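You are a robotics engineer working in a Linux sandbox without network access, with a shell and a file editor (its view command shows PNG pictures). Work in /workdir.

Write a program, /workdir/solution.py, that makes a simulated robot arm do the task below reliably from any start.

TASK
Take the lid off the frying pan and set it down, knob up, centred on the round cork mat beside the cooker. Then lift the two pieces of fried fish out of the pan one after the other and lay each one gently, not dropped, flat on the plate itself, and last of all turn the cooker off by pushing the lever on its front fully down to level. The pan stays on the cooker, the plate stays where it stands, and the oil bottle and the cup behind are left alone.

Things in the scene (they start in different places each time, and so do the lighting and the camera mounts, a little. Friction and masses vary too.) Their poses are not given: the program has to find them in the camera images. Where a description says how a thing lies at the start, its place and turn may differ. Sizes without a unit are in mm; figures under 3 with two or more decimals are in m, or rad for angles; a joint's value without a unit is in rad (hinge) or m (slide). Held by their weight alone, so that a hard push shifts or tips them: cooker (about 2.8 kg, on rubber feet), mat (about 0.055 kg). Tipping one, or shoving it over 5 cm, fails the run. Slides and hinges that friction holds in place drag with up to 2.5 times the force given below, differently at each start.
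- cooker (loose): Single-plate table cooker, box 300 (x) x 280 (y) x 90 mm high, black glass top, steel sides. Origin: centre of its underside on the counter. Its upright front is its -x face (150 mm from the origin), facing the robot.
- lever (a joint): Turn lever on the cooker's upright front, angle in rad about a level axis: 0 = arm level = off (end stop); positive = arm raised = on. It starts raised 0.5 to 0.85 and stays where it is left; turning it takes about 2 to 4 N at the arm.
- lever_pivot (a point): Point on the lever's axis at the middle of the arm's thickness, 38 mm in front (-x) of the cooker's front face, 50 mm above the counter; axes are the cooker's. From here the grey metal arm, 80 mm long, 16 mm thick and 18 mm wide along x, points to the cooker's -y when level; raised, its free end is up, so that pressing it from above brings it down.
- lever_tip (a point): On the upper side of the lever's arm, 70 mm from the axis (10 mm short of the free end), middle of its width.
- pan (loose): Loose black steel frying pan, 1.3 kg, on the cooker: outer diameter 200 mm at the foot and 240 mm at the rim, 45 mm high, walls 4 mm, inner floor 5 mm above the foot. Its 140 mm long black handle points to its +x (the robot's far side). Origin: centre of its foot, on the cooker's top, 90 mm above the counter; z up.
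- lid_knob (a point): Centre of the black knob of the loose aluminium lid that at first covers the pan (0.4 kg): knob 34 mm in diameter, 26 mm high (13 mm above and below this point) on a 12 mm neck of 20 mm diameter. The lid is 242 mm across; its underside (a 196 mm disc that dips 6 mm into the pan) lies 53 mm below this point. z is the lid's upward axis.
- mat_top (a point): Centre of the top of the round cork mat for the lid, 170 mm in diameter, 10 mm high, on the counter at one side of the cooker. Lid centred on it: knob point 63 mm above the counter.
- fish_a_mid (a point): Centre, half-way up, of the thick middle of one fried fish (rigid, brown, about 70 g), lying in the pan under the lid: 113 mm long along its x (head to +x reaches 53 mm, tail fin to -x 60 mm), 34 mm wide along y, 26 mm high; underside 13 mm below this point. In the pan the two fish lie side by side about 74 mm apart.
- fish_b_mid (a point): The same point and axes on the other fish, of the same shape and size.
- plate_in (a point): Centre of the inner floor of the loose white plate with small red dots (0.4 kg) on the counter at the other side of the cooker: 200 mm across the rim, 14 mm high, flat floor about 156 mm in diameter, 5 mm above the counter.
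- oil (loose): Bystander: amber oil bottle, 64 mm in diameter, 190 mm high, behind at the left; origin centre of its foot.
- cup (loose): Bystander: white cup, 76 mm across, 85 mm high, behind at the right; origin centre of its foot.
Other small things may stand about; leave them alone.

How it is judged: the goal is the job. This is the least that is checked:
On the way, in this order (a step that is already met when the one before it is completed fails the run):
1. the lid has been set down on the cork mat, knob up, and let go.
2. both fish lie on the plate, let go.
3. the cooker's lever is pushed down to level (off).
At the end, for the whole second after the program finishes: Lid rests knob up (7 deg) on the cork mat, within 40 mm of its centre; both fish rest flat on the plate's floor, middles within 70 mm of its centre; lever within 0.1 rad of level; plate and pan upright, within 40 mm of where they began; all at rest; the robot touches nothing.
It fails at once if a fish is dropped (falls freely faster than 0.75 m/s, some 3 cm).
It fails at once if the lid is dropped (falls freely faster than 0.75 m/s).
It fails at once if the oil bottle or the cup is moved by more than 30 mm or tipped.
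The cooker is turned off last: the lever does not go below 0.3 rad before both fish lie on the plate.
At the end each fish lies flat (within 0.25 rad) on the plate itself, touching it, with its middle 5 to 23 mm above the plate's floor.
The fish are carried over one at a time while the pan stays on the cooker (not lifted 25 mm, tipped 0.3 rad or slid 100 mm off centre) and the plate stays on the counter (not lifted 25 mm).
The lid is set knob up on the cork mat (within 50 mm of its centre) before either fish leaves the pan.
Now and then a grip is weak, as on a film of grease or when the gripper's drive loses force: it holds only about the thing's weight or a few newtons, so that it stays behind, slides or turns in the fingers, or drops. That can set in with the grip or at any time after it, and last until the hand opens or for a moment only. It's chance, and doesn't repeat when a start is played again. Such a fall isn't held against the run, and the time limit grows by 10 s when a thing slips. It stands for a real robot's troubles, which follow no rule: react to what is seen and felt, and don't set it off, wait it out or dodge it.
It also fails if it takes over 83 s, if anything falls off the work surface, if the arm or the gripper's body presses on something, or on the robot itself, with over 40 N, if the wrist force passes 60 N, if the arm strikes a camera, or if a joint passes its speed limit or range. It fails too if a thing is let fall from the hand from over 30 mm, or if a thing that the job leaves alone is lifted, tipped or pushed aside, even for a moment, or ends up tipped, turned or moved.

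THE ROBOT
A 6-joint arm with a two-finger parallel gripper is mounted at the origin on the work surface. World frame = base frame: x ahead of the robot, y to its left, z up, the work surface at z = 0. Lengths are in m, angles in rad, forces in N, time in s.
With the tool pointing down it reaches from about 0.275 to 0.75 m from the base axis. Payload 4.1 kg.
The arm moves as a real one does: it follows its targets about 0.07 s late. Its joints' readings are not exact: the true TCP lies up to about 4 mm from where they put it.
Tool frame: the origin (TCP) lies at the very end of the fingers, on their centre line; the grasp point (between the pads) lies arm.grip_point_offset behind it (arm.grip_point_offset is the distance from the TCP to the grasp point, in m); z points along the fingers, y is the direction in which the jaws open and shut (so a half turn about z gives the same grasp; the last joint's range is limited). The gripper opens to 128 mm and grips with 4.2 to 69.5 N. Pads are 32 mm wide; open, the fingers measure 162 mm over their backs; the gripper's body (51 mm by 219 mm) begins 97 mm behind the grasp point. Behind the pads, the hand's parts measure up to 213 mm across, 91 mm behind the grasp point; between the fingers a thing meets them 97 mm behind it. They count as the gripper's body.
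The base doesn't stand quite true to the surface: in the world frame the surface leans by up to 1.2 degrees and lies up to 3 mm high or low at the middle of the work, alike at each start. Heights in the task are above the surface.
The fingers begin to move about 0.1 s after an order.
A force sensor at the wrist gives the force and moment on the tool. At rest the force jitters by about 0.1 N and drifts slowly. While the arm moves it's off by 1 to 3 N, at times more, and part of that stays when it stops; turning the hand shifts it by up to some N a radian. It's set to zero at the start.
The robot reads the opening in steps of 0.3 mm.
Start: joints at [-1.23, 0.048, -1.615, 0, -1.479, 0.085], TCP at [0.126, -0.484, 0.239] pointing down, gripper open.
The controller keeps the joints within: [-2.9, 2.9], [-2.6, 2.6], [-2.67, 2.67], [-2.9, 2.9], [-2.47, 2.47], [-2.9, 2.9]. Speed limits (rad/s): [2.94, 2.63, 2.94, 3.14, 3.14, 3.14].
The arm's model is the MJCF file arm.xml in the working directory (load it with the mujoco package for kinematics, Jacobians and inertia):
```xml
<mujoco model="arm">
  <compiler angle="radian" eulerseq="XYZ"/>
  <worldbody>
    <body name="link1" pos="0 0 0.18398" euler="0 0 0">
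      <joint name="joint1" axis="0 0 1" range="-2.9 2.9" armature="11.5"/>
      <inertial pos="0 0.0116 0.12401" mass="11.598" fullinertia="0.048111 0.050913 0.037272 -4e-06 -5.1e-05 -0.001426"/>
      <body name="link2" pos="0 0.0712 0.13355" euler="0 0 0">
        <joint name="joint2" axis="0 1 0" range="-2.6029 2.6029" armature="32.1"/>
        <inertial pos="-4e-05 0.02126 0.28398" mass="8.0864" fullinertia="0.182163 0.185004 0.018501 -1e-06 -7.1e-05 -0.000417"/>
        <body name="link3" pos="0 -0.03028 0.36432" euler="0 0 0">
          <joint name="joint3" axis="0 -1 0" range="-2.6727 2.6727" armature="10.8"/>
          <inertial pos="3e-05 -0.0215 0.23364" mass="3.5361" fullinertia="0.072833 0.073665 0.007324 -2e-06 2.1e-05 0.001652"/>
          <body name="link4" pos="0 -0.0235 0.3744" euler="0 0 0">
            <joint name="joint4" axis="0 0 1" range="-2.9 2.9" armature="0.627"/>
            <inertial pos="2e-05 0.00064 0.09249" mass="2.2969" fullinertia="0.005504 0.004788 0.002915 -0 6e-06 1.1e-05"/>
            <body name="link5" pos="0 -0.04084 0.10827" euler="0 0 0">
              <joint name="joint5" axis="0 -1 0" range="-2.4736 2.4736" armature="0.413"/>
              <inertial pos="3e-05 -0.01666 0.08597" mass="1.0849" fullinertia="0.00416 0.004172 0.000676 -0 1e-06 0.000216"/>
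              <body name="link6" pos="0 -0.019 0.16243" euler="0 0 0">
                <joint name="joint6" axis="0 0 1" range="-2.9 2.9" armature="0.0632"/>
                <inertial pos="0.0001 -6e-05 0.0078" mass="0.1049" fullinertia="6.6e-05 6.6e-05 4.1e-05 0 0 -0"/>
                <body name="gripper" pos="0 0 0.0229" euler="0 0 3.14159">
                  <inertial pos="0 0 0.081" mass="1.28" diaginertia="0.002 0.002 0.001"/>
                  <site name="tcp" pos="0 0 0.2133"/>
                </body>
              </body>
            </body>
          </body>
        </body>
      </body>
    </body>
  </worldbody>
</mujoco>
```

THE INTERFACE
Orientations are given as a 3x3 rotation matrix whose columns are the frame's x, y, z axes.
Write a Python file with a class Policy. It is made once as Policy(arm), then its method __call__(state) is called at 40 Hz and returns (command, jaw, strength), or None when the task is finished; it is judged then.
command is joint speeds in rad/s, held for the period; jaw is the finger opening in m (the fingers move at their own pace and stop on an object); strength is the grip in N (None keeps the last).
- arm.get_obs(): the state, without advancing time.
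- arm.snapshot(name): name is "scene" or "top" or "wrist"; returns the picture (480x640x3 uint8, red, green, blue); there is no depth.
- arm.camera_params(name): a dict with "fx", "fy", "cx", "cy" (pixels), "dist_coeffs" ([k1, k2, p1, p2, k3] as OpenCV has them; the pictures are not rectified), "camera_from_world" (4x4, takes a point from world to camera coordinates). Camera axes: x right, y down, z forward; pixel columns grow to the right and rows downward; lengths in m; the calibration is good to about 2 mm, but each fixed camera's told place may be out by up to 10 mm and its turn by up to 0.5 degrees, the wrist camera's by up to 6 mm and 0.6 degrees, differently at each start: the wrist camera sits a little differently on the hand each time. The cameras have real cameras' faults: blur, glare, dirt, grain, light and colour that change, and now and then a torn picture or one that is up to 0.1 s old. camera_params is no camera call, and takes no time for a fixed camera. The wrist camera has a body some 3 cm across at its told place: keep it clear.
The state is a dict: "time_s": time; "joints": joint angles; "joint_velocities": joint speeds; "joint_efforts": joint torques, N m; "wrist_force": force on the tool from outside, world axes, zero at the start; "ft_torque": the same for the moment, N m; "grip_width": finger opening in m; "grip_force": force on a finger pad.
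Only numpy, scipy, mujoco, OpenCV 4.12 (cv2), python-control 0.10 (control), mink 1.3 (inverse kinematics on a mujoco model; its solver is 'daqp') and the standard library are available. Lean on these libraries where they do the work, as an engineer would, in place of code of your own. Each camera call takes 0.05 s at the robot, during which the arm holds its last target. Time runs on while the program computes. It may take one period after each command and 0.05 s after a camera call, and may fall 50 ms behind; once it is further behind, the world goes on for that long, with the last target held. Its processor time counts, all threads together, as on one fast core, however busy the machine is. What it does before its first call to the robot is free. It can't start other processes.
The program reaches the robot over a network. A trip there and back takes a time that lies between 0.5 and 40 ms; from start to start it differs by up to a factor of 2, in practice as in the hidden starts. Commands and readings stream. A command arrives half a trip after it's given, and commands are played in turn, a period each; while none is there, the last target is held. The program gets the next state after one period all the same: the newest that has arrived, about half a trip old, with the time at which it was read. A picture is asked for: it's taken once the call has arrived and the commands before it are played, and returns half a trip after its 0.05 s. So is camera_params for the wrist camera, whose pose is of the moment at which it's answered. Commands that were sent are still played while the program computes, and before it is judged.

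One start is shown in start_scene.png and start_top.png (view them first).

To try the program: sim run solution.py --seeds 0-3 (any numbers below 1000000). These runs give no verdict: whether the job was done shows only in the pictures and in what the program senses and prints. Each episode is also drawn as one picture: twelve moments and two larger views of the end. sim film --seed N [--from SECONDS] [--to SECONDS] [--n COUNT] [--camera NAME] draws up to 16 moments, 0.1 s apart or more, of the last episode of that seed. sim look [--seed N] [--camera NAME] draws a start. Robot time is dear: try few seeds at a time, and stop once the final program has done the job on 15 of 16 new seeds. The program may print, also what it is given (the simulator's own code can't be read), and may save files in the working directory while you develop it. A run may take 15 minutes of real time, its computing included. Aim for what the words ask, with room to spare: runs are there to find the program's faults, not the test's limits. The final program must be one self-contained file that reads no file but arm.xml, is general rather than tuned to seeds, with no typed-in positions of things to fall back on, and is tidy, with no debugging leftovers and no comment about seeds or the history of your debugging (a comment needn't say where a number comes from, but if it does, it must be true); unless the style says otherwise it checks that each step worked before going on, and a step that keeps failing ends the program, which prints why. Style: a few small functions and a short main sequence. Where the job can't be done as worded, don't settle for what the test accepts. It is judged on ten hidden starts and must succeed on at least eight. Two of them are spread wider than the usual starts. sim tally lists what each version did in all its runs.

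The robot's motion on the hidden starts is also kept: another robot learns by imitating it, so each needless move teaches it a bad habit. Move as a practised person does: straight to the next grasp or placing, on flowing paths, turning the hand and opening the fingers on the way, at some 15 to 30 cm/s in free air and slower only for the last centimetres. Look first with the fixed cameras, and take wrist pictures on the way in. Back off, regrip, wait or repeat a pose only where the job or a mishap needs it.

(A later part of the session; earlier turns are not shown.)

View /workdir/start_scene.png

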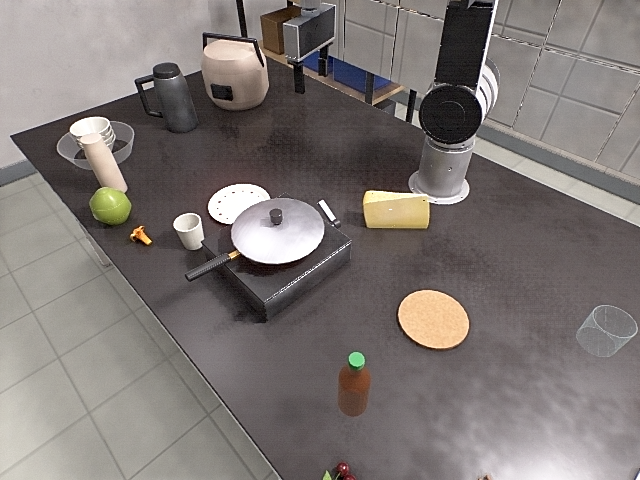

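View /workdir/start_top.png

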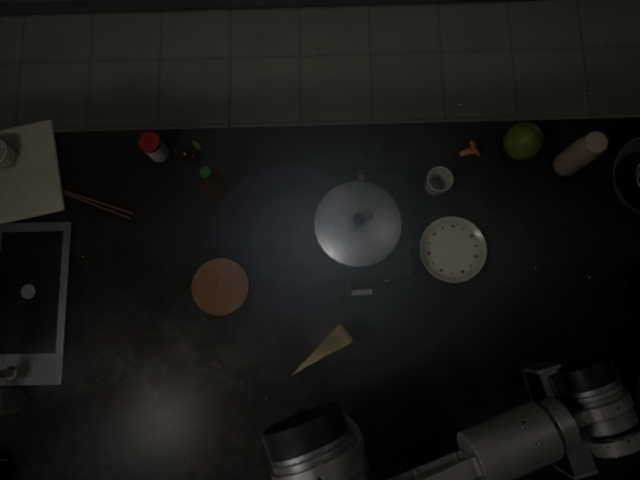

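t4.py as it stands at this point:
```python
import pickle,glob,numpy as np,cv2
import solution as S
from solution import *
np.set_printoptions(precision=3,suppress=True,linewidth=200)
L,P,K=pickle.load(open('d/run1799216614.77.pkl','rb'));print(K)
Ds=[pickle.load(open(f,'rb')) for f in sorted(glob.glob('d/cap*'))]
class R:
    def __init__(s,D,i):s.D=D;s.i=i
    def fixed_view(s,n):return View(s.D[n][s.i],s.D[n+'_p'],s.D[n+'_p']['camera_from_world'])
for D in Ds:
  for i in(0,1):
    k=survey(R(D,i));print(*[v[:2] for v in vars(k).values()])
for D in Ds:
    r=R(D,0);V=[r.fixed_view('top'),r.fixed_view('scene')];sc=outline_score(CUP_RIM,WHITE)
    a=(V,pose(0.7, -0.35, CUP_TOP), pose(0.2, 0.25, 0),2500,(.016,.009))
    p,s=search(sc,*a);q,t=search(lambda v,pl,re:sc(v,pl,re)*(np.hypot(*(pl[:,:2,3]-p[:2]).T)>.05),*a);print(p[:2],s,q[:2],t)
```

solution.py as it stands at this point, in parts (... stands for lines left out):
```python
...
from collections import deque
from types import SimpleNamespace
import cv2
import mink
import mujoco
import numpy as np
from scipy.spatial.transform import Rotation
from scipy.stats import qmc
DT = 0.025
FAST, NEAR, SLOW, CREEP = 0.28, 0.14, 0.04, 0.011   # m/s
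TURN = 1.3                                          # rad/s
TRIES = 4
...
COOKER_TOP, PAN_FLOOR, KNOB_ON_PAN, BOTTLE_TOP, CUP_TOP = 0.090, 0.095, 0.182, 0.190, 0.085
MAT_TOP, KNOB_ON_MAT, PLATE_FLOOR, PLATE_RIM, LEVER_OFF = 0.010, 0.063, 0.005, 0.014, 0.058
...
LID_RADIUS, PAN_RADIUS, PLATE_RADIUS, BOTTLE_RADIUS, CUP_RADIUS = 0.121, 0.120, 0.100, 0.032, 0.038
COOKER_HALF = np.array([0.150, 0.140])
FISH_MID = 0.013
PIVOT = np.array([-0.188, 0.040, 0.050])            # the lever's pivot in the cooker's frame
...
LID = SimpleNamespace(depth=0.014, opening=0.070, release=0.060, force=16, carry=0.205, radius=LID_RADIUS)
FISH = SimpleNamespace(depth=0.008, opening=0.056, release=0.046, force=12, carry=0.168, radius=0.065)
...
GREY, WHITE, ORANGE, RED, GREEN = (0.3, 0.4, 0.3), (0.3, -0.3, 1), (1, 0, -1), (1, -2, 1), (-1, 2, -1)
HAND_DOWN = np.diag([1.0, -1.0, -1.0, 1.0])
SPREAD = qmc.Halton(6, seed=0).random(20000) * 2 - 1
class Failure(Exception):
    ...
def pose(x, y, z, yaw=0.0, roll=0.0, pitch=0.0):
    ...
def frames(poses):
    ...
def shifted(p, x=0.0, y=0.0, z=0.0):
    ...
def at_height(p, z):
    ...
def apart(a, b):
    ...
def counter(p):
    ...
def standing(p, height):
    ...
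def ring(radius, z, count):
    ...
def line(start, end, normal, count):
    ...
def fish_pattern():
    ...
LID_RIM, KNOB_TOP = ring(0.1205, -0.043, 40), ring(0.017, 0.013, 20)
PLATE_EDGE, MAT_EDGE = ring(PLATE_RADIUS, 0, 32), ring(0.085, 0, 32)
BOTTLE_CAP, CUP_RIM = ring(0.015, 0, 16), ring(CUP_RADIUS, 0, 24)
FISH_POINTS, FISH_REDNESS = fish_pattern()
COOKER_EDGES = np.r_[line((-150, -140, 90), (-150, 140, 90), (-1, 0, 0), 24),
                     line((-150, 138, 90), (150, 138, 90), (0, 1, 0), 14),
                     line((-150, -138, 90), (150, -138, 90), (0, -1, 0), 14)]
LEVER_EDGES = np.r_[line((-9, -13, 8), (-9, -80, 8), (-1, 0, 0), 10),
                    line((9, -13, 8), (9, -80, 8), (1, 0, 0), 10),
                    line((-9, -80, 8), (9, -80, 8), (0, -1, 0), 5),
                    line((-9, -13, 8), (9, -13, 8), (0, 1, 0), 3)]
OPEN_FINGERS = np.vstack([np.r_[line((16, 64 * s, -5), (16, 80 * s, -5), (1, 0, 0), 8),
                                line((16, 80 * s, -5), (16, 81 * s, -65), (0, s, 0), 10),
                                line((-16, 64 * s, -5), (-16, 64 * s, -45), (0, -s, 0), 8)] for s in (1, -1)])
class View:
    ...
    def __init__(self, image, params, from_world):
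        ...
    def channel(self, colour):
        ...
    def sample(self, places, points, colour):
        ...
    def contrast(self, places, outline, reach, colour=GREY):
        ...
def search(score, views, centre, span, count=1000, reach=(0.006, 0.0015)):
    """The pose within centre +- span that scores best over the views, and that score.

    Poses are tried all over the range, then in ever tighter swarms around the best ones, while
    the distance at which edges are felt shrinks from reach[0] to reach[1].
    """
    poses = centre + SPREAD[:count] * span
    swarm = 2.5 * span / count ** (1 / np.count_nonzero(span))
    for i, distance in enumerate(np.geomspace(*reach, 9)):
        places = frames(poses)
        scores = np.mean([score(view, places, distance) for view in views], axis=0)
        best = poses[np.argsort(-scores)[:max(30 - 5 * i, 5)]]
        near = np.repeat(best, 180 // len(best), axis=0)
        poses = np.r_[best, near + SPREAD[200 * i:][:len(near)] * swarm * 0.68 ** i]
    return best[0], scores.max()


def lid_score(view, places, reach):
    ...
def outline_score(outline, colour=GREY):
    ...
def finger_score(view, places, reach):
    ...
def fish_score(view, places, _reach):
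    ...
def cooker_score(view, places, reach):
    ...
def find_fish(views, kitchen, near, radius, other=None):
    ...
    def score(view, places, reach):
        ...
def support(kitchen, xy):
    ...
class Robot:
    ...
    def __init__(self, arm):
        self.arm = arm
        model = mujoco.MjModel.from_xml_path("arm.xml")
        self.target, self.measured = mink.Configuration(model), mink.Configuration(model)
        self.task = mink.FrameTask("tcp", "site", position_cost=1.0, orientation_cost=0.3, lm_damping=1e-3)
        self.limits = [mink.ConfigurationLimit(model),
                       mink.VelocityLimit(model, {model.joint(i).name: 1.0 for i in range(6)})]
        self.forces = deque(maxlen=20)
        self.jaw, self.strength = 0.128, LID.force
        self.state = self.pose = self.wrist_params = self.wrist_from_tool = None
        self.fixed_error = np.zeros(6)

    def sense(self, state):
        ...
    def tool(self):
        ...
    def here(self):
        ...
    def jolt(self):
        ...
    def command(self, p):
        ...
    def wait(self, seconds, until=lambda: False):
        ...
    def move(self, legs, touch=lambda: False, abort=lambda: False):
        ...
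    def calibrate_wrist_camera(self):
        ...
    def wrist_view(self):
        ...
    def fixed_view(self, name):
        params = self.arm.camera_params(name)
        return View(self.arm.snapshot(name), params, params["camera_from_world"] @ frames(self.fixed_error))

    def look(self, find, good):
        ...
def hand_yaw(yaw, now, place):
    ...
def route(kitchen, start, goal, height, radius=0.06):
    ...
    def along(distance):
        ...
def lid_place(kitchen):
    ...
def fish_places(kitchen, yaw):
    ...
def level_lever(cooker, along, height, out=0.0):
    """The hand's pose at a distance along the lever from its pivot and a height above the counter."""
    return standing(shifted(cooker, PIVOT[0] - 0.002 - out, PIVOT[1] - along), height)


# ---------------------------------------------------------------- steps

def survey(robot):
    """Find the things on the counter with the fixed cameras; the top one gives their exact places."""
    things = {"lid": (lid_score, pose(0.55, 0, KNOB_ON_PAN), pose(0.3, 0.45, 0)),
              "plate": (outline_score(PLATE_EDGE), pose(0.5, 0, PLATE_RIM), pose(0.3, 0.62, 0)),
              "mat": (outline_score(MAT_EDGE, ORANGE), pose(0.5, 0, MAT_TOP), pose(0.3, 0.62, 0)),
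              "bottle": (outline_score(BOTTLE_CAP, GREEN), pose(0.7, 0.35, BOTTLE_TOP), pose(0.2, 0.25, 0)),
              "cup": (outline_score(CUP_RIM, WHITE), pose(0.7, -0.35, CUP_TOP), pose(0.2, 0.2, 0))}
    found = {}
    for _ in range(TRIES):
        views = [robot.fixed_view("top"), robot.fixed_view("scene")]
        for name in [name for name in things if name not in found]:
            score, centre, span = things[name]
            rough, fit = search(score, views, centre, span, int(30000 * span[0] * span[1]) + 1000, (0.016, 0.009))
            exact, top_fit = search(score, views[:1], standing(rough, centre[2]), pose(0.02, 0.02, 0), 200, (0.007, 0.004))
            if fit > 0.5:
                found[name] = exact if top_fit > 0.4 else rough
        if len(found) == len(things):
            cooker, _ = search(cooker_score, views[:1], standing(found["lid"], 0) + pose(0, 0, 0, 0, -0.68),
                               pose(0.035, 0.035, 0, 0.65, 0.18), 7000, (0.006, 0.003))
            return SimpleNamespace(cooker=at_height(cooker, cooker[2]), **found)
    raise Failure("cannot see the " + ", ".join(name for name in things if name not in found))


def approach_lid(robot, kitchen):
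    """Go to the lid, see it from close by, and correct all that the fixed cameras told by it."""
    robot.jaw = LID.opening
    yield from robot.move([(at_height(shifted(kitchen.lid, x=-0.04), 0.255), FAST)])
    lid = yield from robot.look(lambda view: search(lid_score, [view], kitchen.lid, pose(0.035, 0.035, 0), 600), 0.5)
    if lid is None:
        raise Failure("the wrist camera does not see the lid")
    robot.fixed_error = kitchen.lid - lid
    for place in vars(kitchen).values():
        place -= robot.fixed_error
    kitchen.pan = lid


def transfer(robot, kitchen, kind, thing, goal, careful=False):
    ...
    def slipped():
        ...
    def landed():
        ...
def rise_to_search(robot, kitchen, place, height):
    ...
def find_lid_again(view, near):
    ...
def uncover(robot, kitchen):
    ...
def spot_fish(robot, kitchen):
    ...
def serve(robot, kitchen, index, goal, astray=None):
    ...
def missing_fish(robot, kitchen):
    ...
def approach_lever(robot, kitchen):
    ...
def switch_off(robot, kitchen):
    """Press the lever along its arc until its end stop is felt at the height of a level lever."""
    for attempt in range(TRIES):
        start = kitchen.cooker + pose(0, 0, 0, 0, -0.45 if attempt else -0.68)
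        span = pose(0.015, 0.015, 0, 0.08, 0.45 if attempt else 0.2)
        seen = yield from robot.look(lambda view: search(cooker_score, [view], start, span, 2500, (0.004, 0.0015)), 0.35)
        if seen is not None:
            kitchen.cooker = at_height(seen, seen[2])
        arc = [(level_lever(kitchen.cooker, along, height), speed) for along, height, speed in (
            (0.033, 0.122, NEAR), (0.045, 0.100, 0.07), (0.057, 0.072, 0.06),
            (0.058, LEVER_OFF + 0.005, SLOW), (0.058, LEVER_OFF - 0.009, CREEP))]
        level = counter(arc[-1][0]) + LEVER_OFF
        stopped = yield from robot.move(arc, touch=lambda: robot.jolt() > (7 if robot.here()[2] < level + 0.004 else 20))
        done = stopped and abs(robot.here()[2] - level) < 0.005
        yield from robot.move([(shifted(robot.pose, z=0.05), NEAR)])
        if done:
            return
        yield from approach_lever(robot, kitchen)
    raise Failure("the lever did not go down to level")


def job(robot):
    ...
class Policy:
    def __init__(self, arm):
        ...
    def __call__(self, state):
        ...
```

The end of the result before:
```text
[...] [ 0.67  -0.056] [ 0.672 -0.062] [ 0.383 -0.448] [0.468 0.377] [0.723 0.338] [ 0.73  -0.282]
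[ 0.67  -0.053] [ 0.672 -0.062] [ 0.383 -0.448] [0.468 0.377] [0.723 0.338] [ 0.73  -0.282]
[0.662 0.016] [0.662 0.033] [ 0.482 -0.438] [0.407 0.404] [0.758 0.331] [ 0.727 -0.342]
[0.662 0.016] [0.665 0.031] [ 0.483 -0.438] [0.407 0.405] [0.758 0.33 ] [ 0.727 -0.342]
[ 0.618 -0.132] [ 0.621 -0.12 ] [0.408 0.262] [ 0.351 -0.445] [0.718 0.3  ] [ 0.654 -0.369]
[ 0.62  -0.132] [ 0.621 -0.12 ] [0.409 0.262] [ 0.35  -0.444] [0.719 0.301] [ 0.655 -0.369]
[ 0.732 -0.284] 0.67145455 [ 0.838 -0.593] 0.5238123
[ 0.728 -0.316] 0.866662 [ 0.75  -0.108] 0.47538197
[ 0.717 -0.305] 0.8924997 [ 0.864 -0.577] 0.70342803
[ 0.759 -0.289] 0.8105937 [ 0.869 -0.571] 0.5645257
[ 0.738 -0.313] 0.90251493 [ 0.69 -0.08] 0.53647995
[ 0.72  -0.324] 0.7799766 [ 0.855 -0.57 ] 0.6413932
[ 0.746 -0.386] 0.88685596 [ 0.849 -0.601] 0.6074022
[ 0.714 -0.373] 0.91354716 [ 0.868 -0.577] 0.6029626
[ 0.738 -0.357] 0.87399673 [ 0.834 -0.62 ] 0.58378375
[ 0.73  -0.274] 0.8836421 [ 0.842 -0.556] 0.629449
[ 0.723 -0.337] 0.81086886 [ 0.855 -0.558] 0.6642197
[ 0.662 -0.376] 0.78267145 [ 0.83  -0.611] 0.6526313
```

```bash
cd /workdir; python - <<'E'
s=open('solution.py').read()
def rep(a,b):
    global s
    assert s.count(a)==1,a
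    s=s.replace(a,b)
a=s.index('def survey');b=s.index('def approach_lid')
s=s[:a]+'''def survey(robot):
    """Find the things on the counter with the fixed cameras; the top one gives their exact places."""
    things = {"lid": (lid_score, pose(0.55, 0, KNOB_ON_PAN), pose(0.3, 0.45, 0)),
              "plate": (outline_score(PLATE_EDGE), pose(0.5, 0, PLATE_RIM), pose(0.3, 0.62, 0)),
              "mat": (outline_score(MAT_EDGE, ORANGE), pose(0.5, 0, MAT_TOP), pose(0.3, 0.62, 0)),
              "bottle": (outline_score(BOTTLE_CAP, GREEN), pose(0.7, 0.35, BOTTLE_TOP), pose(0.2, 0.2, 0)),
              "cup": (outline_score(CUP_RIM, WHITE), pose(0.7, -0.35, CUP_TOP), pose(0.2, 0.2, 0))}
    found = {}
    for _ in range(TRIES):
        top, scene = robot.fixed_view("top"), robot.fixed_view("scene")
        for name in [name for name in things if name not in found]:
            score, centre, span = things[name]
            rough, fit = search(score, [top, scene], centre, span, int(40000 * span[0] * span[1]) + 1500, (0.016, 0.007))
            if fit < 0.45:
                continue
            close = standing(rough, centre[2]), pose(0.025, 0.025, 0), 250, (0.007, 0.004)
            exact, fit = search(score, [top], *close)
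            found[name] = exact if fit > 0.4 else rough
            if name == "lid":                   # make the scene camera agree with the top one
                error = search(score, [scene], *close)[0] - found[name]
                robot.errors["scene"] += error
                scene.from_world = scene.from_world @ frames(error)
        if len(found) == len(things):
            cooker, _ = search(cooker_score, [top, scene], standing(found["lid"], 0) + pose(0, 0, 0, 0, -0.68),
                               pose(0.035, 0.035, 0, 0.65, 0.18), 7000, (0.006, 0.003))
            return SimpleNamespace(cooker=at_height(cooker, cooker[2]), **found)
    raise Failure("cannot see the " + ", ".join(name for name in things if name not in found))


'''+s[b:]
rep('self.fixed_error = np.zeros(6)','self.errors = {"top": np.zeros(6), "scene": np.zeros(6)}    # where each camera puts things, less the truth')
rep('frames(self.fixed_error)','frames(self.errors[name])')
rep('''    robot.fixed_error = kitchen.lid - lid
    for place in vars(kitchen).values():
        place -= robot.fixed_error
''','''    error = kitchen.lid - lid
    for camera_error in robot.errors.values():
        camera_error += error
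    for place in vars(kitchen).values():
        place -= error
''')
rep('''        poses = np.r_[best, near + SPREAD[200 * i:][:len(near)] * swarm * 0.68 ** i]
''','''        poses = np.r_[best, near + SPREAD[200 * i:][:len(near)] * swarm * 0.68 ** i]
        poses[:, :3] = np.clip(poses[:, :3], (centre - span)[:3], (centre + span)[:3])
''')
open('solution.py','w').write(s)
E
cat > t4.py <<'E'
import pickle,glob,numpy as np,cv2,time
import solution as S
from solution import *
cv2.setNumThreads(1)
np.set_printoptions(precision=3,suppress=True,linewidth=200)
Ds=[pickle.load(open(f,'rb')) for f in sorted(glob.glob('d/cap*'))]
class R:
    def __init__(s,D,i):s.D=D;s.i=i;s.errors={'scene':np.zeros(6)}
    def fixed_view(s,n):return View(s.D[n][s.i],s.D[n+'_p'],s.D[n+'_p']['camera_from_world'])
_s=S.search;out=[]
def se(sc,V,c,sp,n=1000,re=(.006,.0015)):
    p,f=_s(sc,V,c,sp,n,re)
    if re[0]==.016:
        q,t=_s(lambda v,pl,r:sc(v,pl,r)*(np.hypot(*(pl[:,:2,3]-p[:2]).T)>.05),V,c,sp,n,re);out.append(f'{f:.2f}/{t:.2f}')
    if sc is cooker_score: out.append(str(np.r_[p[:2],p[3:5],f])+str(_s(sc,V[:1],c,sp,n,re)[0][[0,1,3]]))
    return p,f
S.search=se
for D in Ds:
    out.clear();k=survey(R(D,1));print(*out,k.cup[:2])
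E
python t4.py
```

```text
0.77/0.27 0.94/0.49 0.94/0.48 0.97/0.49 0.92/0.59 [ 0.678  0.125  0.154 -0.731  0.676][0.68  0.126 0.129] [ 0.718 -0.282]
0.87/0.31 0.92/0.47 0.90/0.34 0.96/0.55 0.85/0.33 [ 0.669 -0.066 -0.124 -0.655  0.665][ 0.671 -0.069 -0.152] [ 0.73  -0.321]
0.91/0.33 0.96/0.47 0.94/0.33 0.96/0.47 0.92/0.57 [ 0.62  -0.032 -0.051 -0.484  0.732][ 0.621 -0.033 -0.062] [ 0.714 -0.312]
0.85/0.32 0.95/0.33 0.92/0.43 0.96/0.57 0.85/0.41 [ 0.646  0.025 -0.059 -0.743  0.748][ 0.646  0.025 -0.073] [ 0.763 -0.293]
0.85/0.32 0.73/0.41 0.95/0.35 0.97/0.51 0.90/0.24 [ 0.618 -0.024 -0.157 -0.771  0.642][ 0.617 -0.032 -0.236] [ 0.738 -0.305]
0.83/0.24 0.92/0.42 0.87/0.32 0.95/0.51 0.83/0.37 [ 0.634  0.113  0.066 -0.567  0.642][ 0.639  0.101 -0.015] [ 0.72  -0.323]
0.86/0.29 0.86/0.30 0.89/0.33 0.94/0.48 0.89/0.38 [ 0.647 -0.131 -0.093 -0.596  0.622][ 0.645 -0.149 -0.154] [ 0.744 -0.388]
0.90/0.25 0.96/0.42 0.93/0.46 0.97/0.57 0.93/0.27 [ 0.658 -0.031 -0.165 -0.843  0.734][ 0.658 -0.031 -0.169] [ 0.717 -0.379]
0.73/0.26 0.91/0.38 0.93/0.41 0.96/0.55 0.90/0.26 [ 0.684 -0.    -0.008 -0.453  0.616][ 0.685 -0.    -0.007] [ 0.737 -0.357]
0.87/0.21 0.95/0.41 0.93/0.41 0.97/0.58 0.91/0.47 [ 0.672 -0.057 -0.083 -0.596  0.71 ][ 0.67  -0.057 -0.084] [ 0.73  -0.282]
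0.81/0.29 0.93/0.35 0.69/0.34 0.92/0.69 0.80/0.38 [ 0.661  0.021  0.218 -0.504  0.689][0.662 0.016 0.198] [ 0.727 -0.342]
0.83/0.33 0.78/0.42 0.84/0.39 0.94/0.50 0.91/0.44 [ 0.619 -0.133 -0.39  -0.626  0.647][ 0.62  -0.132 -0.403] [ 0.655 -0.369]
```

```bash
cd /workdir; python - <<'E'
s=open('solution.py').read()
def rep(a,b):
    global s
    assert s.count(a)==1,a
    s=s.replace(a,b)
rep('''7000, (0.006, 0.003))
''','''7000, (0.006, 0.003))
            cooker, _ = search(cooker_score, [top], cooker, pose(0.015, 0.015, 0, 0.1, 0.15), 1000, (0.005, 0.003))
''')
rep("span = pose(0.015, 0.015, 0, 0.08,","span = pose(0.025, 0.025, 0, 0.13,")
rep("start, span, 2500, (0.004, 0.0015))","start, span, 5000, (0.004, 0.0015))")
open('solution.py','w').write(s)
E
cat solution.py dbg.py > dev.py; sim run dev.py --seeds 1 --film;  sim run dev.py --seeds 4-10 --film | grep -v "^    0.0 "
```

```text
seed 1: ran (30.72 s, 0.24 s of it while the program computed)
  peaks (forces smoothed over 0.04 s; joint_speed as a share of its limit): {'wrist_N': 18.55, 'joint_speed': 0.26}
  printed:
    0.0 finger [-0.002 -0.004 -0.001  0.   ] 0.87
    0.0 lid_sc [0.689 0.12  0.182 0.   ] 0.76
    0.0 lid_sc [0.678 0.125 0.182 0.   ] 0.92
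    0.0 lid_sc [0.697 0.118 0.182 0.   ] 0.79
    0.0 cooker [ 0.678  0.125  0.     0.153 -0.738  0.   ] 0.67
    0.0 cooker [ 0.68   0.126  0.     0.131 -0.589  0.   ] 0.65
    3.92 lid_sc [0.682 0.112 0.182 0.   ] 0.82
    lid nudge 0.018 mat [ 0.5705 -0.3061] plate [0.5377 0.429 ] ck [0.6844 0.1128 0.0003 0.1306]
    8.8 touch dz 0.4 w 0.0336
    9.0 score [ 0.68  0.15  0.   -0.06] 0.9
    9.0 score [0.676 0.075 0.    2.99 ] 0.89
    11.93 score [ 0.68   0.151  0.    -0.059] 0.93
    16.38 touch dz -0.2 w 0.0339
    19.24 score [0.674 0.076 0.    3.007] 0.94
    23.74 touch dz 0.2 w 0.0339
    25.94 score [0.551 0.461 0.    2.86 ] 0.82
    25.94 score [ 0.53   0.4    0.    -3.398] 0.86
    26.23 cooker [ 0.681  0.114  0.     0.115 -0.626  0.   ] 0.64
    28.46 touch dz -0.4 w 0.0003
    d/run1799216822.94.pkl
seed 1 drawn, picture: /workdir/pics/film_20_1.png
1 run
seed 4: ran (29.79 s, 0.45 s of it while the program computed)
  peaks (forces smoothed over 0.04 s; joint_speed as a share of its limit): {'wrist_N': 19.34, 'joint_speed': 0.23}
  printed:
    3.63 lid_sc [ 0.627 -0.035  0.183  0.   ] 0.82
    lid nudge 0.0 mat [0.5265 0.386 ] plate [ 0.4081 -0.2704] ck [ 0.6207 -0.0332  0.0013 -0.241 ]
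    8.46 touch dz 0.9 w 0.0336
    8.66 score [ 0.653 -0.008  0.    -0.889] 0.91
    8.66 score [ 0.608 -0.065  0.     2.339] 0.91
    11.44 score [ 0.609 -0.064  0.     2.361] 0.93
    15.77 touch dz 0.3 w 0.0339
    18.54 score [ 0.655 -0.008  0.    -0.88 ] 0.92
    22.97 touch dz -0.4 w 0.0339
    25.04 score [ 0.383 -0.288  0.     2.334] 0.91
    25.04 score [ 0.432 -0.248  0.    -0.807] 0.9
    25.32 cooker [ 0.622 -0.036  0.001 -0.25  -0.551  0.   ] 0.62
    27.54 touch dz -0.5 w 0.0003
    d/run1799216875.32.pkl
seed 5: ran (30.27 s, 0.25 s of it while the program computed)
  peaks (forces smoothed over 0.04 s; joint_speed as a share of its limit): {'wrist_N': 18.91, 'joint_speed': 0.36}
  printed:
    3.83 lid_sc [0.63  0.101 0.183 0.   ] 0.82
    lid nudge 0.0 mat [ 0.4891 -0.3007] plate [0.4433 0.4465] ck [ 0.6359  0.1024  0.0007 -0.0216]
    8.58 touch dz 0.6 w 0.0336
    8.78 score [ 0.658  0.127  0.    -0.701] 0.91
    8.78 score [0.602 0.076 0.    2.097] 0.91
    11.57 score [ 0.657  0.129  0.    -0.693] 0.93
    15.82 touch dz 3.6 w 0.0339
    18.7 score [0.601 0.078 0.    2.126] 0.92
    23.3 touch dz 0.5 w 0.0343
    25.5 score [ 0.471  0.467  0.    -0.741] 0.88
    25.5 score [0.427 0.422 0.    2.419] 0.87
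    25.78 cooker [ 0.632  0.1    0.001 -0.023 -0.482  0.   ] 0.69
    28.01 touch dz -0.4 w 0.0003
    d/run1799216873.96.pkl
seed 6: ran (33.19 s, 0.25 s of it while the program computed)
  peaks (forces smoothed over 0.04 s; joint_speed as a share of its limit): {'wrist_N': 16.62, 'joint_speed': 0.24}
  printed:
    3.31 lid_sc [ 0.654 -0.131  0.183  0.   ] 0.81
    lid nudge 0.0 mat [ 0.4653 -0.484 ] plate [0.4269 0.4516] ck [ 0.6415 -0.1421  0.0014 -0.1374]
    7.93 touch dz 0.8 w 0.0336
    8.13 score [ 0.666 -0.093  0.    -0.348] 0.85
    8.13 score [ 0.629 -0.163  0.     2.61 ] 0.83
    10.85 score [ 0.663 -0.091  0.    -0.316] 0.89
    16.27 touch dz 0.2 w 0.0343
    20.07 score [ 0.631 -0.161  0.     2.676] 0.91
    25.45 touch dz 0.6 w 0.0339
    28.43 score [ 0.435  0.484  0.    -0.343] 0.85
    28.43 score [ 0.402  0.427  0.    -0.386] 0.84
    28.7 cooker [ 0.64  -0.14   0.001 -0.155 -0.635  0.   ] 0.51
    30.93 touch dz -0.5 w 0.0003
    d/run1799216875.64.pkl
seed 7: ran (30.45 s, 0.2 s of it while the program computed)
  peaks (forces smoothed over 0.04 s; joint_speed as a share of its limit): {'wrist_N': 19.68, 'joint_speed': 0.22}
  printed:
    3.42 lid_sc [ 0.652 -0.02   0.183  0.   ] 0.81
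    lid nudge 0.0 mat [ 0.3861 -0.421 ] plate [0.4889 0.3236] ck [ 0.6531 -0.0289  0.001  -0.1676]
    8.32 touch dz 0.9 w 0.0336
    8.52 score [0.634 0.012 0.    0.389] 0.91
    8.52 score [ 0.675 -0.049  0.    -2.567] 0.9
    11.46 score [0.634 0.012 0.    0.406] 0.94
    16.03 touch dz -0.0 w 0.0339
    19.01 score [ 0.674 -0.049  0.    -2.559] 0.95
    23.61 touch dz 0.0 w 0.0339
    25.71 score [0.48  0.358 0.    0.422] 0.86
    25.71 score [ 0.5    0.295  0.    -2.77 ] 0.86
    25.98 cooker [ 0.652 -0.025  0.001 -0.183 -0.628  0.   ] 0.68
    28.2 touch dz -0.5 w 0.0003
    d/run1799216871.90.pkl
seed 8: ran (34.46 s, 0.48 s of it while the program computed)
  peaks (forces smoothed over 0.04 s; joint_speed as a share of its limit): {'wrist_N': 20.4, 'joint_speed': 0.25}
  printed:
    3.62 lid_sc [0.69  0.003 0.183 0.   ] 0.83
    lid nudge 0.0 mat [0.5967 0.3376] plate [ 0.3725 -0.4125] ck [ 0.6828  0.0066  0.0007 -0.0221]
    8.18 touch dz 0.8 w 0.0336
    8.38 score [ 0.693  0.039  0.    -0.295] 0.8
    8.38 score [ 0.678 -0.031  0.     2.931] 0.8
    10.88 score [ 0.677 -0.031  0.     2.941] 0.94
    15.98 touch dz 0.3 w 0.0339
    19.42 score [ 0.692  0.039  0.    -0.286] 0.93
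    25.12 touch dz -6.5 w 0.0339
    a fish is not where it should be; looking for it
    27.05 score [ 0.388 -0.389  0.     2.916] 0.76
    29.65 score [ 0.354 -0.449  0.     2.934] 0.67
    29.65 score [ 0.388 -0.392  0.     2.884] 0.66
    29.93 cooker [ 0.681  0.006  0.001 -0.026 -0.476  0.   ] 0.65
    32.18 touch dz -0.5 w 0.0003
    d/run1799216942.18.pkl
seed 9: ran (32.0 s, 0.3 s of it while the program computed)
  peaks (forces smoothed over 0.04 s; joint_speed as a share of its limit): {'wrist_N': 18.27, 'joint_speed': 0.37}
  printed:
    3.72 lid_sc [0.654 0.026 0.183 0.   ] 0.8
    lid nudge 0.0 mat [0.3982 0.3984] plate [ 0.4741 -0.4455] ck [0.6535 0.0112 0.0007 0.1935]
    8.52 touch dz 1.1 w 0.0336
    8.72 score [ 0.684  0.002  0.    -2.132] 0.88
    8.72 score [0.62  0.038 0.    1.048] 0.88
    11.68 score [ 0.682  0.008  0.    -2.085] 0.93
    16.38 touch dz 3.7 w 0.0339
    19.58 score [0.615 0.041 0.    1.069] 0.92
    24.63 touch dz -0.0 w 0.0339
    27.21 score [ 0.497 -0.476  0.     1.042] 0.85
    27.21 score [ 0.45  -0.429  0.     0.996] 0.87
    27.5 cooker [ 0.648  0.015  0.001  0.211 -0.491  0.   ] 0.7
    29.73 touch dz -0.4 w 0.0003
    d/run1799216930.21.pkl
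seed 10: ran (32.33 s, 0.32 s of it while the program computed)
  peaks (forces smoothed over 0.04 s; joint_speed as a share of its limit): {'wrist_N': 18.75, 'joint_speed': 0.36}
  printed:
    3.56 lid_sc [ 0.675 -0.067  0.183  0.   ] 0.83
    lid nudge 0.0 mat [0.472  0.3723] plate [ 0.3866 -0.4529] ck [ 0.6741 -0.0603  0.001  -0.0916]
    8.51 touch dz 1.0 w 0.0336
    8.71 score [ 0.689 -0.099  0.    -2.465] 0.9
    8.71 score [ 0.657 -0.033  0.     0.688] 0.9
    11.78 score [ 0.689 -0.097  0.    -2.453] 0.94
    16.73 touch dz 0.1 w 0.0339
    19.94 score [ 0.655 -0.033  0.     0.7  ] 0.94
    24.94 touch dz 0.1 w 0.0339
    27.52 score [ 0.397 -0.486  0.    -2.517] 0.73
    27.52 score [ 0.377 -0.419  0.    -2.425] 0.72
    27.82 cooker [ 0.671 -0.059  0.001 -0.103 -0.427  0.   ] 0.67
    30.04 touch dz -0.4 w 0.0003
    d/run1799216930.98.pkl
seed 4 drawn, picture: /workdir/pics/film_27_4.png
seed 5 drawn, picture: /workdir/pics/film_27_5.png
seed 6 drawn, picture: /workdir/pics/film_27_6.png
seed 7 drawn, picture: /workdir/pics/film_27_7.png
seed 8 drawn, picture: /workdir/pics/film_27_8.png
seed 9 drawn, picture: /workdir/pics/film_27_9.png
seed 10 drawn, picture: /workdir/pics/film_27_10.png
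7 run
```

View /workdir/pics/film_27_8.png

```bash
cd /workdir; cat > lg.py <<'E'
import pickle,numpy as np,sys
np.set_printoptions(precision=4,suppress=True,linewidth=200)
L,P,K=pickle.load(open(sys.argv[1],'rb'));a,b,k=float(sys.argv[2]),float(sys.argv[3]),int(sys.argv[4])
for r in L[(L[:,0]>a)&(L[:,0]<b)][::k]: print(r[[0,1,2,3,7]],r[8:11].round(1),r[11:].round(3))
E
python lg.py d/run1799216942.18.pkl 23.2 25.3 2; echo; python lg.py d/run1799216873.96.pkl 15.2 16.2 1;echo; python lg.py d/run1799216930.21.pkl 15.8 16.6 1
```

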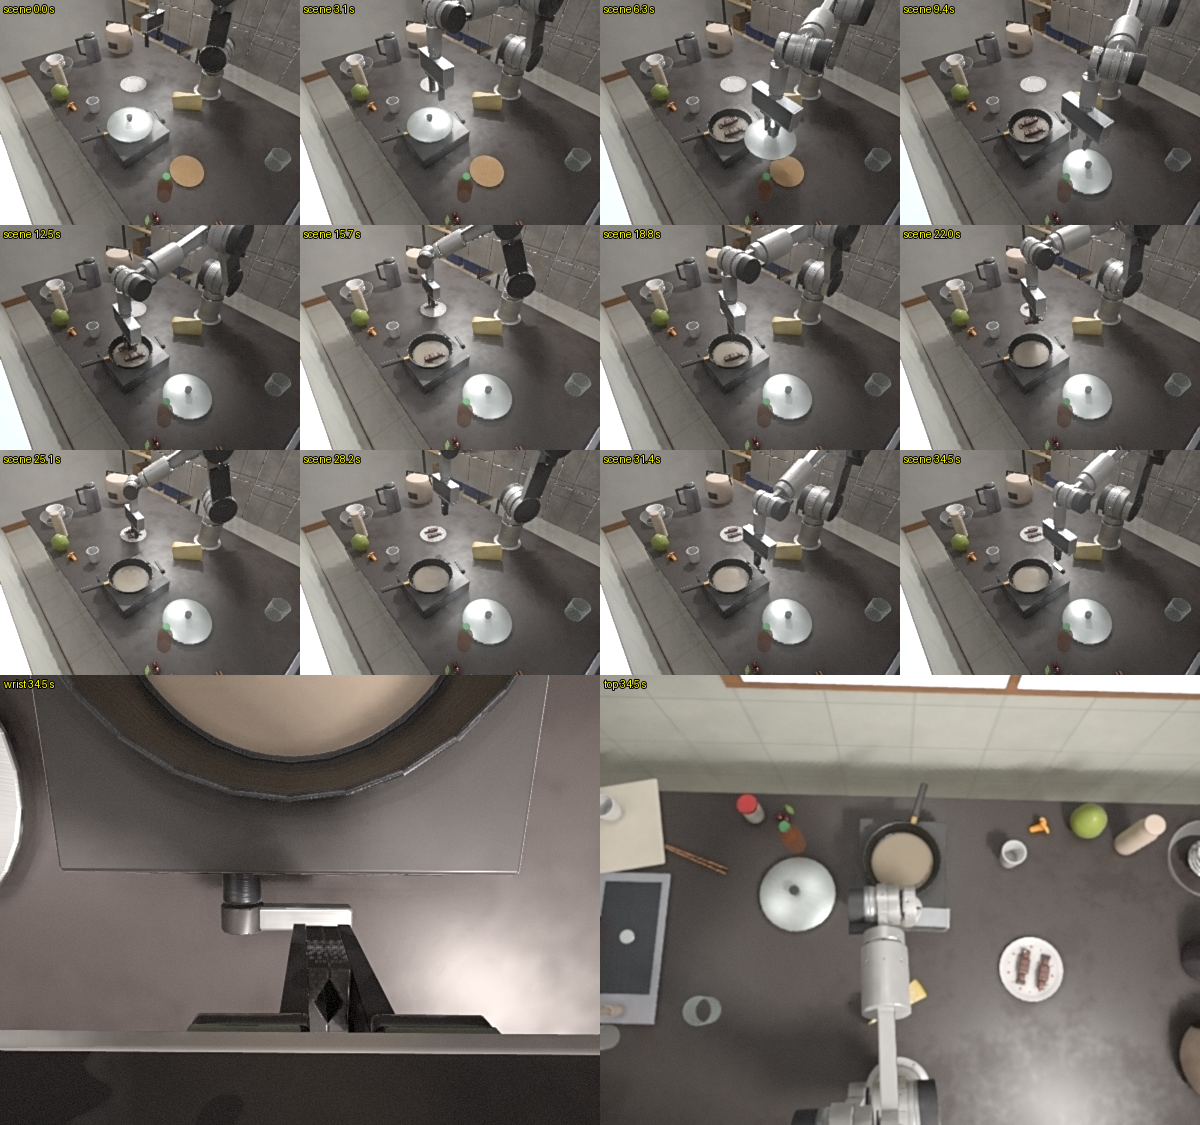

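```text
[23.2167  0.3793 -0.381   0.0896  0.129 ] [ 5.2 -1.3  0.3] [ 0.034 12.     0.338]
[23.2667  0.3792 -0.3812  0.0774  0.1158] [ 5.8 -0.5  0.2] [ 0.034 12.     0.068]
[23.3167  0.3792 -0.3812  0.0665  0.1022] [ 5.7 -1.8 -1.1] [ 0.034 12.    -1.208]
[23.3667  0.3792 -0.3812  0.0572  0.0888] [ 6.3 -0.9 -1.3] [ 0.034 12.    -1.425]
[23.4167  0.3792 -0.3812  0.0497  0.0762] [ 6.4 -0.1 -1. ] [ 0.034 11.999 -1.14 ]
[23.4667  0.3792 -0.3812  0.0439  0.065 ] [ 6.4 -0.2 -1.7] [ 0.034 12.    -1.425]
[23.5167  0.3792 -0.3812  0.0394  0.0557] [ 6.3 -0.4 -1.9] [ 0.034 12.    -1.562]
[23.5667  0.3792 -0.3812  0.036   0.0484] [ 6.1 -0.3 -0.9] [ 0.034 12.     0.038]
[23.6167  0.3792 -0.3812  0.0333  0.043 ] [ 6.1  0.2 -1.4] [ 0.034 12.    -0.417]
[23.6667  0.3792 -0.3812  0.0311  0.0393] [ 6.3  0.1 -1. ] [ 0.034 12.     0.079]
[23.7167  0.3792 -0.3812  0.029   0.0366] [ 6.2 -0.1 -1. ] [ 0.034 12.     0.131]
[23.7667  0.3792 -0.3812  0.0271  0.0347] [ 6.6 -0.3 -0.7] [ 0.034 12.     0.408]
[23.8167  0.3792 -0.3812  0.0251  0.033 ] [ 6.9 -0.4 -0.6] [ 0.034 12.     0.494]
[23.8667  0.3792 -0.3812  0.0233  0.0312] [ 6.3 -0.6 -0.7] [ 0.034 12.     0.333]
[23.9167  0.3792 -0.3812  0.0218  0.0292] [ 6.3 -0.4 -0.5] [ 0.034 12.001  0.445]
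[23.9667  0.3792 -0.3812  0.0205  0.027 ] [ 6.2 -0.3 -0.5] [ 0.034 12.     0.411]
[24.0167  0.3792 -0.3812  0.0195  0.0248] [ 6.3 -0.6 -0.5] [ 0.034 12.     0.215]
[24.0667  0.3792 -0.3812  0.0187  0.0227] [ 6.3 -0.3 -1. ] [ 0.034 12.    -0.253]
[24.1167  0.3792 -0.3812  0.0181  0.021 ] [ 6.4 -0.4 -0.8] [ 0.034 11.999 -0.161]
[24.1667  0.3792 -0.3812  0.0176  0.0198] [ 6.1 -0.4 -0.8] [ 0.034 12.    -0.176]
[24.2167  0.3792 -0.3812  0.017   0.0189] [ 6.2 -0.1 -0.8] [ 0.034 11.999 -0.133]
[24.2667  0.3792 -0.3812  0.0164  0.0184] [ 6.3  0.  -0.8] [ 0.034 11.999 -0.057]
[24.3167  0.3792 -0.3812  0.0159  0.0181] [ 6.3 -0.2 -0.5] [ 0.034 12.     0.227]
[24.3667  0.3792 -0.3812  0.0153  0.0178] [ 6.1  0.1 -0.7] [ 0.034 12.    -0.019]
[24.4167  0.3792 -0.3812  0.0148  0.0174] [ 6.3 -0.1 -0.5] [ 0.034 12.     0.14 ]
[24.4667  0.3792 -0.3812  0.0142  0.0168] [ 6.6 -0.1 -0.3] [ 0.034 12.001  0.391]
[24.5167  0.3792 -0.3812  0.0137  0.0162] [ 6.5 -0.3 -0.4] [ 0.034 12.     0.308]
[24.5667  0.3792 -0.3812  0.0131  0.0156] [ 6.4 -0.3  1.4] [ 0.034 12.001  2.013]
[24.6167  0.3792 -0.3812  0.0126  0.0149] [ 6.7 -0.4  1.3] [ 0.034 12.     1.866]
[24.6667  0.3792 -0.3812  0.012   0.0143] [ 6.5 -0.7  0.9] [ 0.034 12.     1.456]
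[24.7167  0.3792 -0.3812  0.0115  0.0137] [ 6.4 -0.6  0.9] [ 0.034 12.     1.308]
[24.7667  0.3792 -0.3812  0.0109  0.0131] [ 6.1 -0.8  1.2] [ 0.034 12.     1.092]
[24.8167  0.3792 -0.3812  0.0104  0.0125] [ 6.2 -0.7  1.4] [ 0.034 12.     0.499]
[24.8667  0.3792 -0.3812  0.0098  0.0119] [ 6.3 -0.7  1.3] [ 0.034 12.     0.28 ]
[24.9167  0.3792 -0.3812  0.0093  0.0114] [ 6.3 -0.7  1.1] [ 0.034 12.     0.101]
[24.9667  0.3792 -0.3812  0.0087  0.0108] [ 6.6 -0.5  1.1] [ 0.034 11.999 -0.016]
[25.0167  0.3792 -0.3812  0.0082  0.0102] [ 6.7 -0.3  1.3] [ 0.034 12.     0.161]
[25.0667  0.3792 -0.3812  0.0078  0.0097] [ 6.5 -0.1  3.6] [ 0.034 13.598  2.485]
[25.1167  0.3792 -0.3812  0.0096  0.0095] [ 5.4  0.8 23.2] [ 0.034 23.414 22.035]
[25.1667  0.3792 -0.3812  0.0096  0.0095] [ 6.1  0.1 16.5] [ 0.034 20.604 15.247]
[25.2167  0.3792 -0.3812  0.0096  0.0097] [ 6.6 -0.4  2.9] [ 0.034 13.681  1.557]
[25.2667  0.3792 -0.3812  0.0096  0.0098] [6.6 0.4 0.4] [ 0.035  0.082 -0.902]

[15.2167  0.464   0.4709  0.0321  0.0414] [-2.4 -1.6 -2. ] [ 0.034 12.    -0.933]
[15.2417  0.464   0.4709  0.0306  0.0388] [-2.  -1.4 -1.7] [ 0.034 12.    -0.436]
[15.2667  0.464   0.4709  0.0294  0.0366] [-2.  -1.3 -2. ] [ 0.034 12.    -0.49 ]
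[15.2917  0.464   0.4709  0.0282  0.0349] [-1.8 -1.7 -2.1] [ 0.034 12.001 -0.43 ]
[15.3167  0.464   0.4709  0.0271  0.0335] [-1.3 -1.6 -1.9] [ 0.034 12.    -0.146]
[15.3417  0.464   0.4709  0.0261  0.0323] [-1.  -1.1 -1.9] [ 0.034 11.999 -0.084]
[15.3667  0.464   0.4709  0.0251  0.0314] [-1.1 -1.3 -1.2] [ 0.034 12.     0.606]
[15.3917  0.464   0.4709  0.0241  0.0306] [-1.3 -1.3 -1.5] [ 0.034 12.     0.368]
[15.4167  0.464   0.4709  0.0231  0.0299] [-1.2 -1.3 -1.1] [ 0.034 12.     0.767]
[15.4417  0.464   0.4709  0.0221  0.0292] [-1.4 -1.2 -0.9] [ 0.034 11.999  0.91 ]
[15.4667  0.464   0.4709  0.0212  0.0285] [-1.7 -1.  -0.7] [ 0.034 12.     1.115]
[15.4917  0.464   0.4709  0.0203  0.0278] [-1.7 -1.3 -0.7] [ 0.034 12.     1.092]
[15.5167  0.464   0.4709  0.0194  0.0269] [-1.6 -1.3 -1.1] [ 0.034 12.     0.777]
[15.5417  0.464   0.4709  0.0186  0.026 ] [-1.6 -1.1 -0.8] [ 0.034 12.     0.993]
[15.5667  0.464   0.4709  0.0179  0.025 ] [-1.4 -1.2 -1. ] [ 0.034 12.     0.75 ]
[15.5917  0.464   0.4709  0.0172  0.0239] [-1.6 -1.3 -0.9] [ 0.034 12.     0.677]
[15.6167  0.464   0.4709  0.0166  0.0228] [-1.5 -0.9 -1.2] [ 0.034 12.     0.157]
[15.6417  0.464   0.4709  0.016   0.0217] [-1.4 -1.6 -0.9] [ 0.034 12.     0.268]
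[15.6667  0.464   0.4709  0.0156  0.0205] [-1.3 -1.8 -1. ] [ 0.034 12.     0.127]
[15.6917  0.464   0.4709  0.0152  0.0195] [-1.2 -1.5 -1.2] [ 0.034 12.    -0.102]
[15.7167  0.464   0.4709  0.0148  0.0185] [-1.4 -1.3 -1.3] [ 0.034 12.    -0.176]
[15.7417  0.464   0.4709  0.0145  0.0176] [-1.5 -1.3 -1.4] [ 0.034 12.    -0.248]
[15.7667  0.464   0.4709  0.0142  0.0168] [-1.8 -1.2  0.8] [ 0.034 12.     1.849]
[15.7917  0.464   0.4709  0.0162  0.0162] [-1.7 -0.7  2.9] [ 0.034 12.001  3.952]
[15.8167  0.464   0.4709  0.0162  0.0157] [-1.8 -1.1  2.5] [ 0.034 12.     3.481]
[15.8417  0.464   0.4709  0.0162  0.0154] [-1.7 -0.8  2.8] [ 0.034 12.001  3.753]
[15.8667  0.464   0.4709  0.0162  0.0152] [-1.5 -0.7  2.5] [ 0.034 12.     3.425]
[15.8917  0.464   0.4709  0.0162  0.0153] [-1.3 -1.1  1.5] [ 0.034 12.     2.392]
[15.9167  0.464   0.4709  0.0162  0.0154] [-1.6 -1.2 -0.6] [ 0.034 11.999  0.254]
[15.9417  0.464   0.4709  0.0162  0.0156] [-1.6 -1.3 -0.9] [ 0.034 11.999 -0.063]
[15.9667  0.464   0.4709  0.0162  0.0158] [-1.5 -1.4  0.2] [0.036 0.    1.07 ]
[15.9917  0.464   0.4709  0.0162  0.016 ] [-1.6 -1.4 -0. ] [0.038 0.    0.87 ]
[16.0167  0.464   0.4709  0.0162  0.0162] [-1.4 -1.4  0.1] [0.042 0.    0.879]
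[16.0417  0.464   0.4709  0.0162  0.0164] [-1.5 -1.2  0.1] [0.043 0.    0.366]
[16.0667  0.464   0.4709  0.0163  0.0166] [-1.5 -1.3  0.2] [0.045 0.    0.137]
[16.0917  0.464   0.4709  0.0165  0.0167] [-1.4 -1.2  0.3] [0.045 0.    0.153]
[16.1167  0.464   0.4709  0.017   0.0168] [-1.5 -1.3  0.1] [ 0.045  0.    -0.013]
[16.1417  0.464   0.4709  0.0178  0.0168] [-1.5 -1.2  0.1] [ 0.046  0.    -0.053]
[16.1667  0.464   0.4709  0.0191  0.0169] [-1.4 -1.4 -0. ] [ 0.046  0.    -0.16 ]
[16.1917  0.464   0.4709  0.021   0.017 ] [-1.4 -1.3 -0.3] [ 0.046  0.    -0.472]

[15.825   0.5012 -0.4626  0.0327  0.0399] [-5.   3.4 -1.3] [ 0.034 11.965  0.23 ]
[15.85    0.5012 -0.4626  0.0316  0.0381] [-4.8  3.5 -1.4] [ 0.034 11.964  0.099]
[15.875   0.5012 -0.4626  0.0305  0.0367] [-4.4  3.  -1.7] [ 0.034 11.964 -0.166]
[15.9     0.5012 -0.4626  0.0295  0.0355] [-4.5  3.  -1.7] [ 0.034 11.964 -0.019]
[15.925   0.5012 -0.4626  0.0285  0.0346] [-4.5  3.3 -1.4] [ 0.034 11.964  0.201]
[15.95    0.5012 -0.4626  0.0275  0.0338] [-4.6  3.5 -1.2] [ 0.034 11.965  0.335]
[15.975   0.5012 -0.4626  0.0265  0.0331] [-4.3  3.6 -1.2] [ 0.034 11.965  0.406]
[16.      0.5012 -0.4626  0.0255  0.0325] [-4.6  3.6 -0.8] [ 0.034 11.964  0.804]
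[16.025   0.5012 -0.4626  0.0245  0.0318] [-4.6  3.3 -0.9] [ 0.034 11.965  0.54 ]
[16.05    0.5012 -0.4626  0.0236  0.0311] [-4.8  3.3 -0.6] [ 0.034 11.964  0.799]
[16.075   0.5012 -0.4626  0.0228  0.0303] [-4.8  3.5 -0.7] [ 0.034 11.964  0.711]
[16.1     0.5012 -0.4626  0.022   0.0294] [-4.5  4.  -0.9] [ 0.034 11.965  0.512]
[16.125   0.5012 -0.4626  0.0212  0.0285] [-4.5  3.9 -1.1] [ 0.034 11.965  0.35 ]
[16.15    0.5012 -0.4626  0.0205  0.0274] [-4.7  3.5 -1. ] [ 0.034 11.964  0.32 ]
[16.175   0.5012 -0.4626  0.0199  0.0263] [-4.7  3.6 -1.2] [ 0.034 11.964  0.072]
[16.2     0.5012 -0.4626  0.0194  0.0252] [-4.9  3.4 -1.1] [ 0.034 11.965  0.136]
[16.225   0.5012 -0.4626  0.0189  0.0241] [-4.6  3.6 -1.2] [ 0.034 11.965 -0.041]
[16.25    0.5012 -0.4626  0.0185  0.0231] [-4.4  3.7 -1.1] [ 0.034 11.964  0.089]
[16.275   0.5012 -0.4626  0.0182  0.022 ] [-4.5  3.6 -0.7] [0.034 9.077 0.412]
[16.3     0.5012 -0.4626  0.0178  0.0211] [-4.8  3.7 -1.1] [0.034 7.575 0.008]
[16.325   0.5012 -0.4626  0.0175  0.0203] [-4.5  3.7  1.6] [ 0.034 12.01   2.709]
[16.35    0.5012 -0.4626  0.0197  0.0197] [-4.   3.9  2.7] [ 0.034 12.001  3.735]
[16.375   0.5012 -0.4626  0.0197  0.0192] [-4.2  4.4  2.2] [ 0.034 12.002  3.264]
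[16.4     0.5012 -0.4626  0.0197  0.0189] [-4.5  6.  12. ] [ 0.034 12.017 13.017]
[16.425   0.5012 -0.4626  0.0197  0.0189] [-4.8  4.7 14.2] [ 0.034 12.024 15.169]
[16.45    0.5012 -0.4626  0.0197  0.0189] [-5.1  3.6  3.2] [ 0.034 12.003  4.076]
[16.475   0.5012 -0.4626  0.0197  0.0191] [-4.7  3.7 -1.4] [ 0.034 11.995 -0.546]
[16.5     0.5012 -0.4626  0.0197  0.0193] [-4.4  3.2 -0.6] [ 0.034 11.994  0.166]
[16.525   0.5012 -0.4626  0.0197  0.0194] [-4.8  3.4 -0.2] [0.035 0.    0.55 ]
[16.55    0.5012 -0.4626  0.0197  0.0196] [-4.4  3.1  0.1] [0.037 0.    0.814]
[16.575   0.5012 -0.4626  0.0197  0.0197] [-4.7  3.2 -0.3] [0.041 0.    0.382]
```

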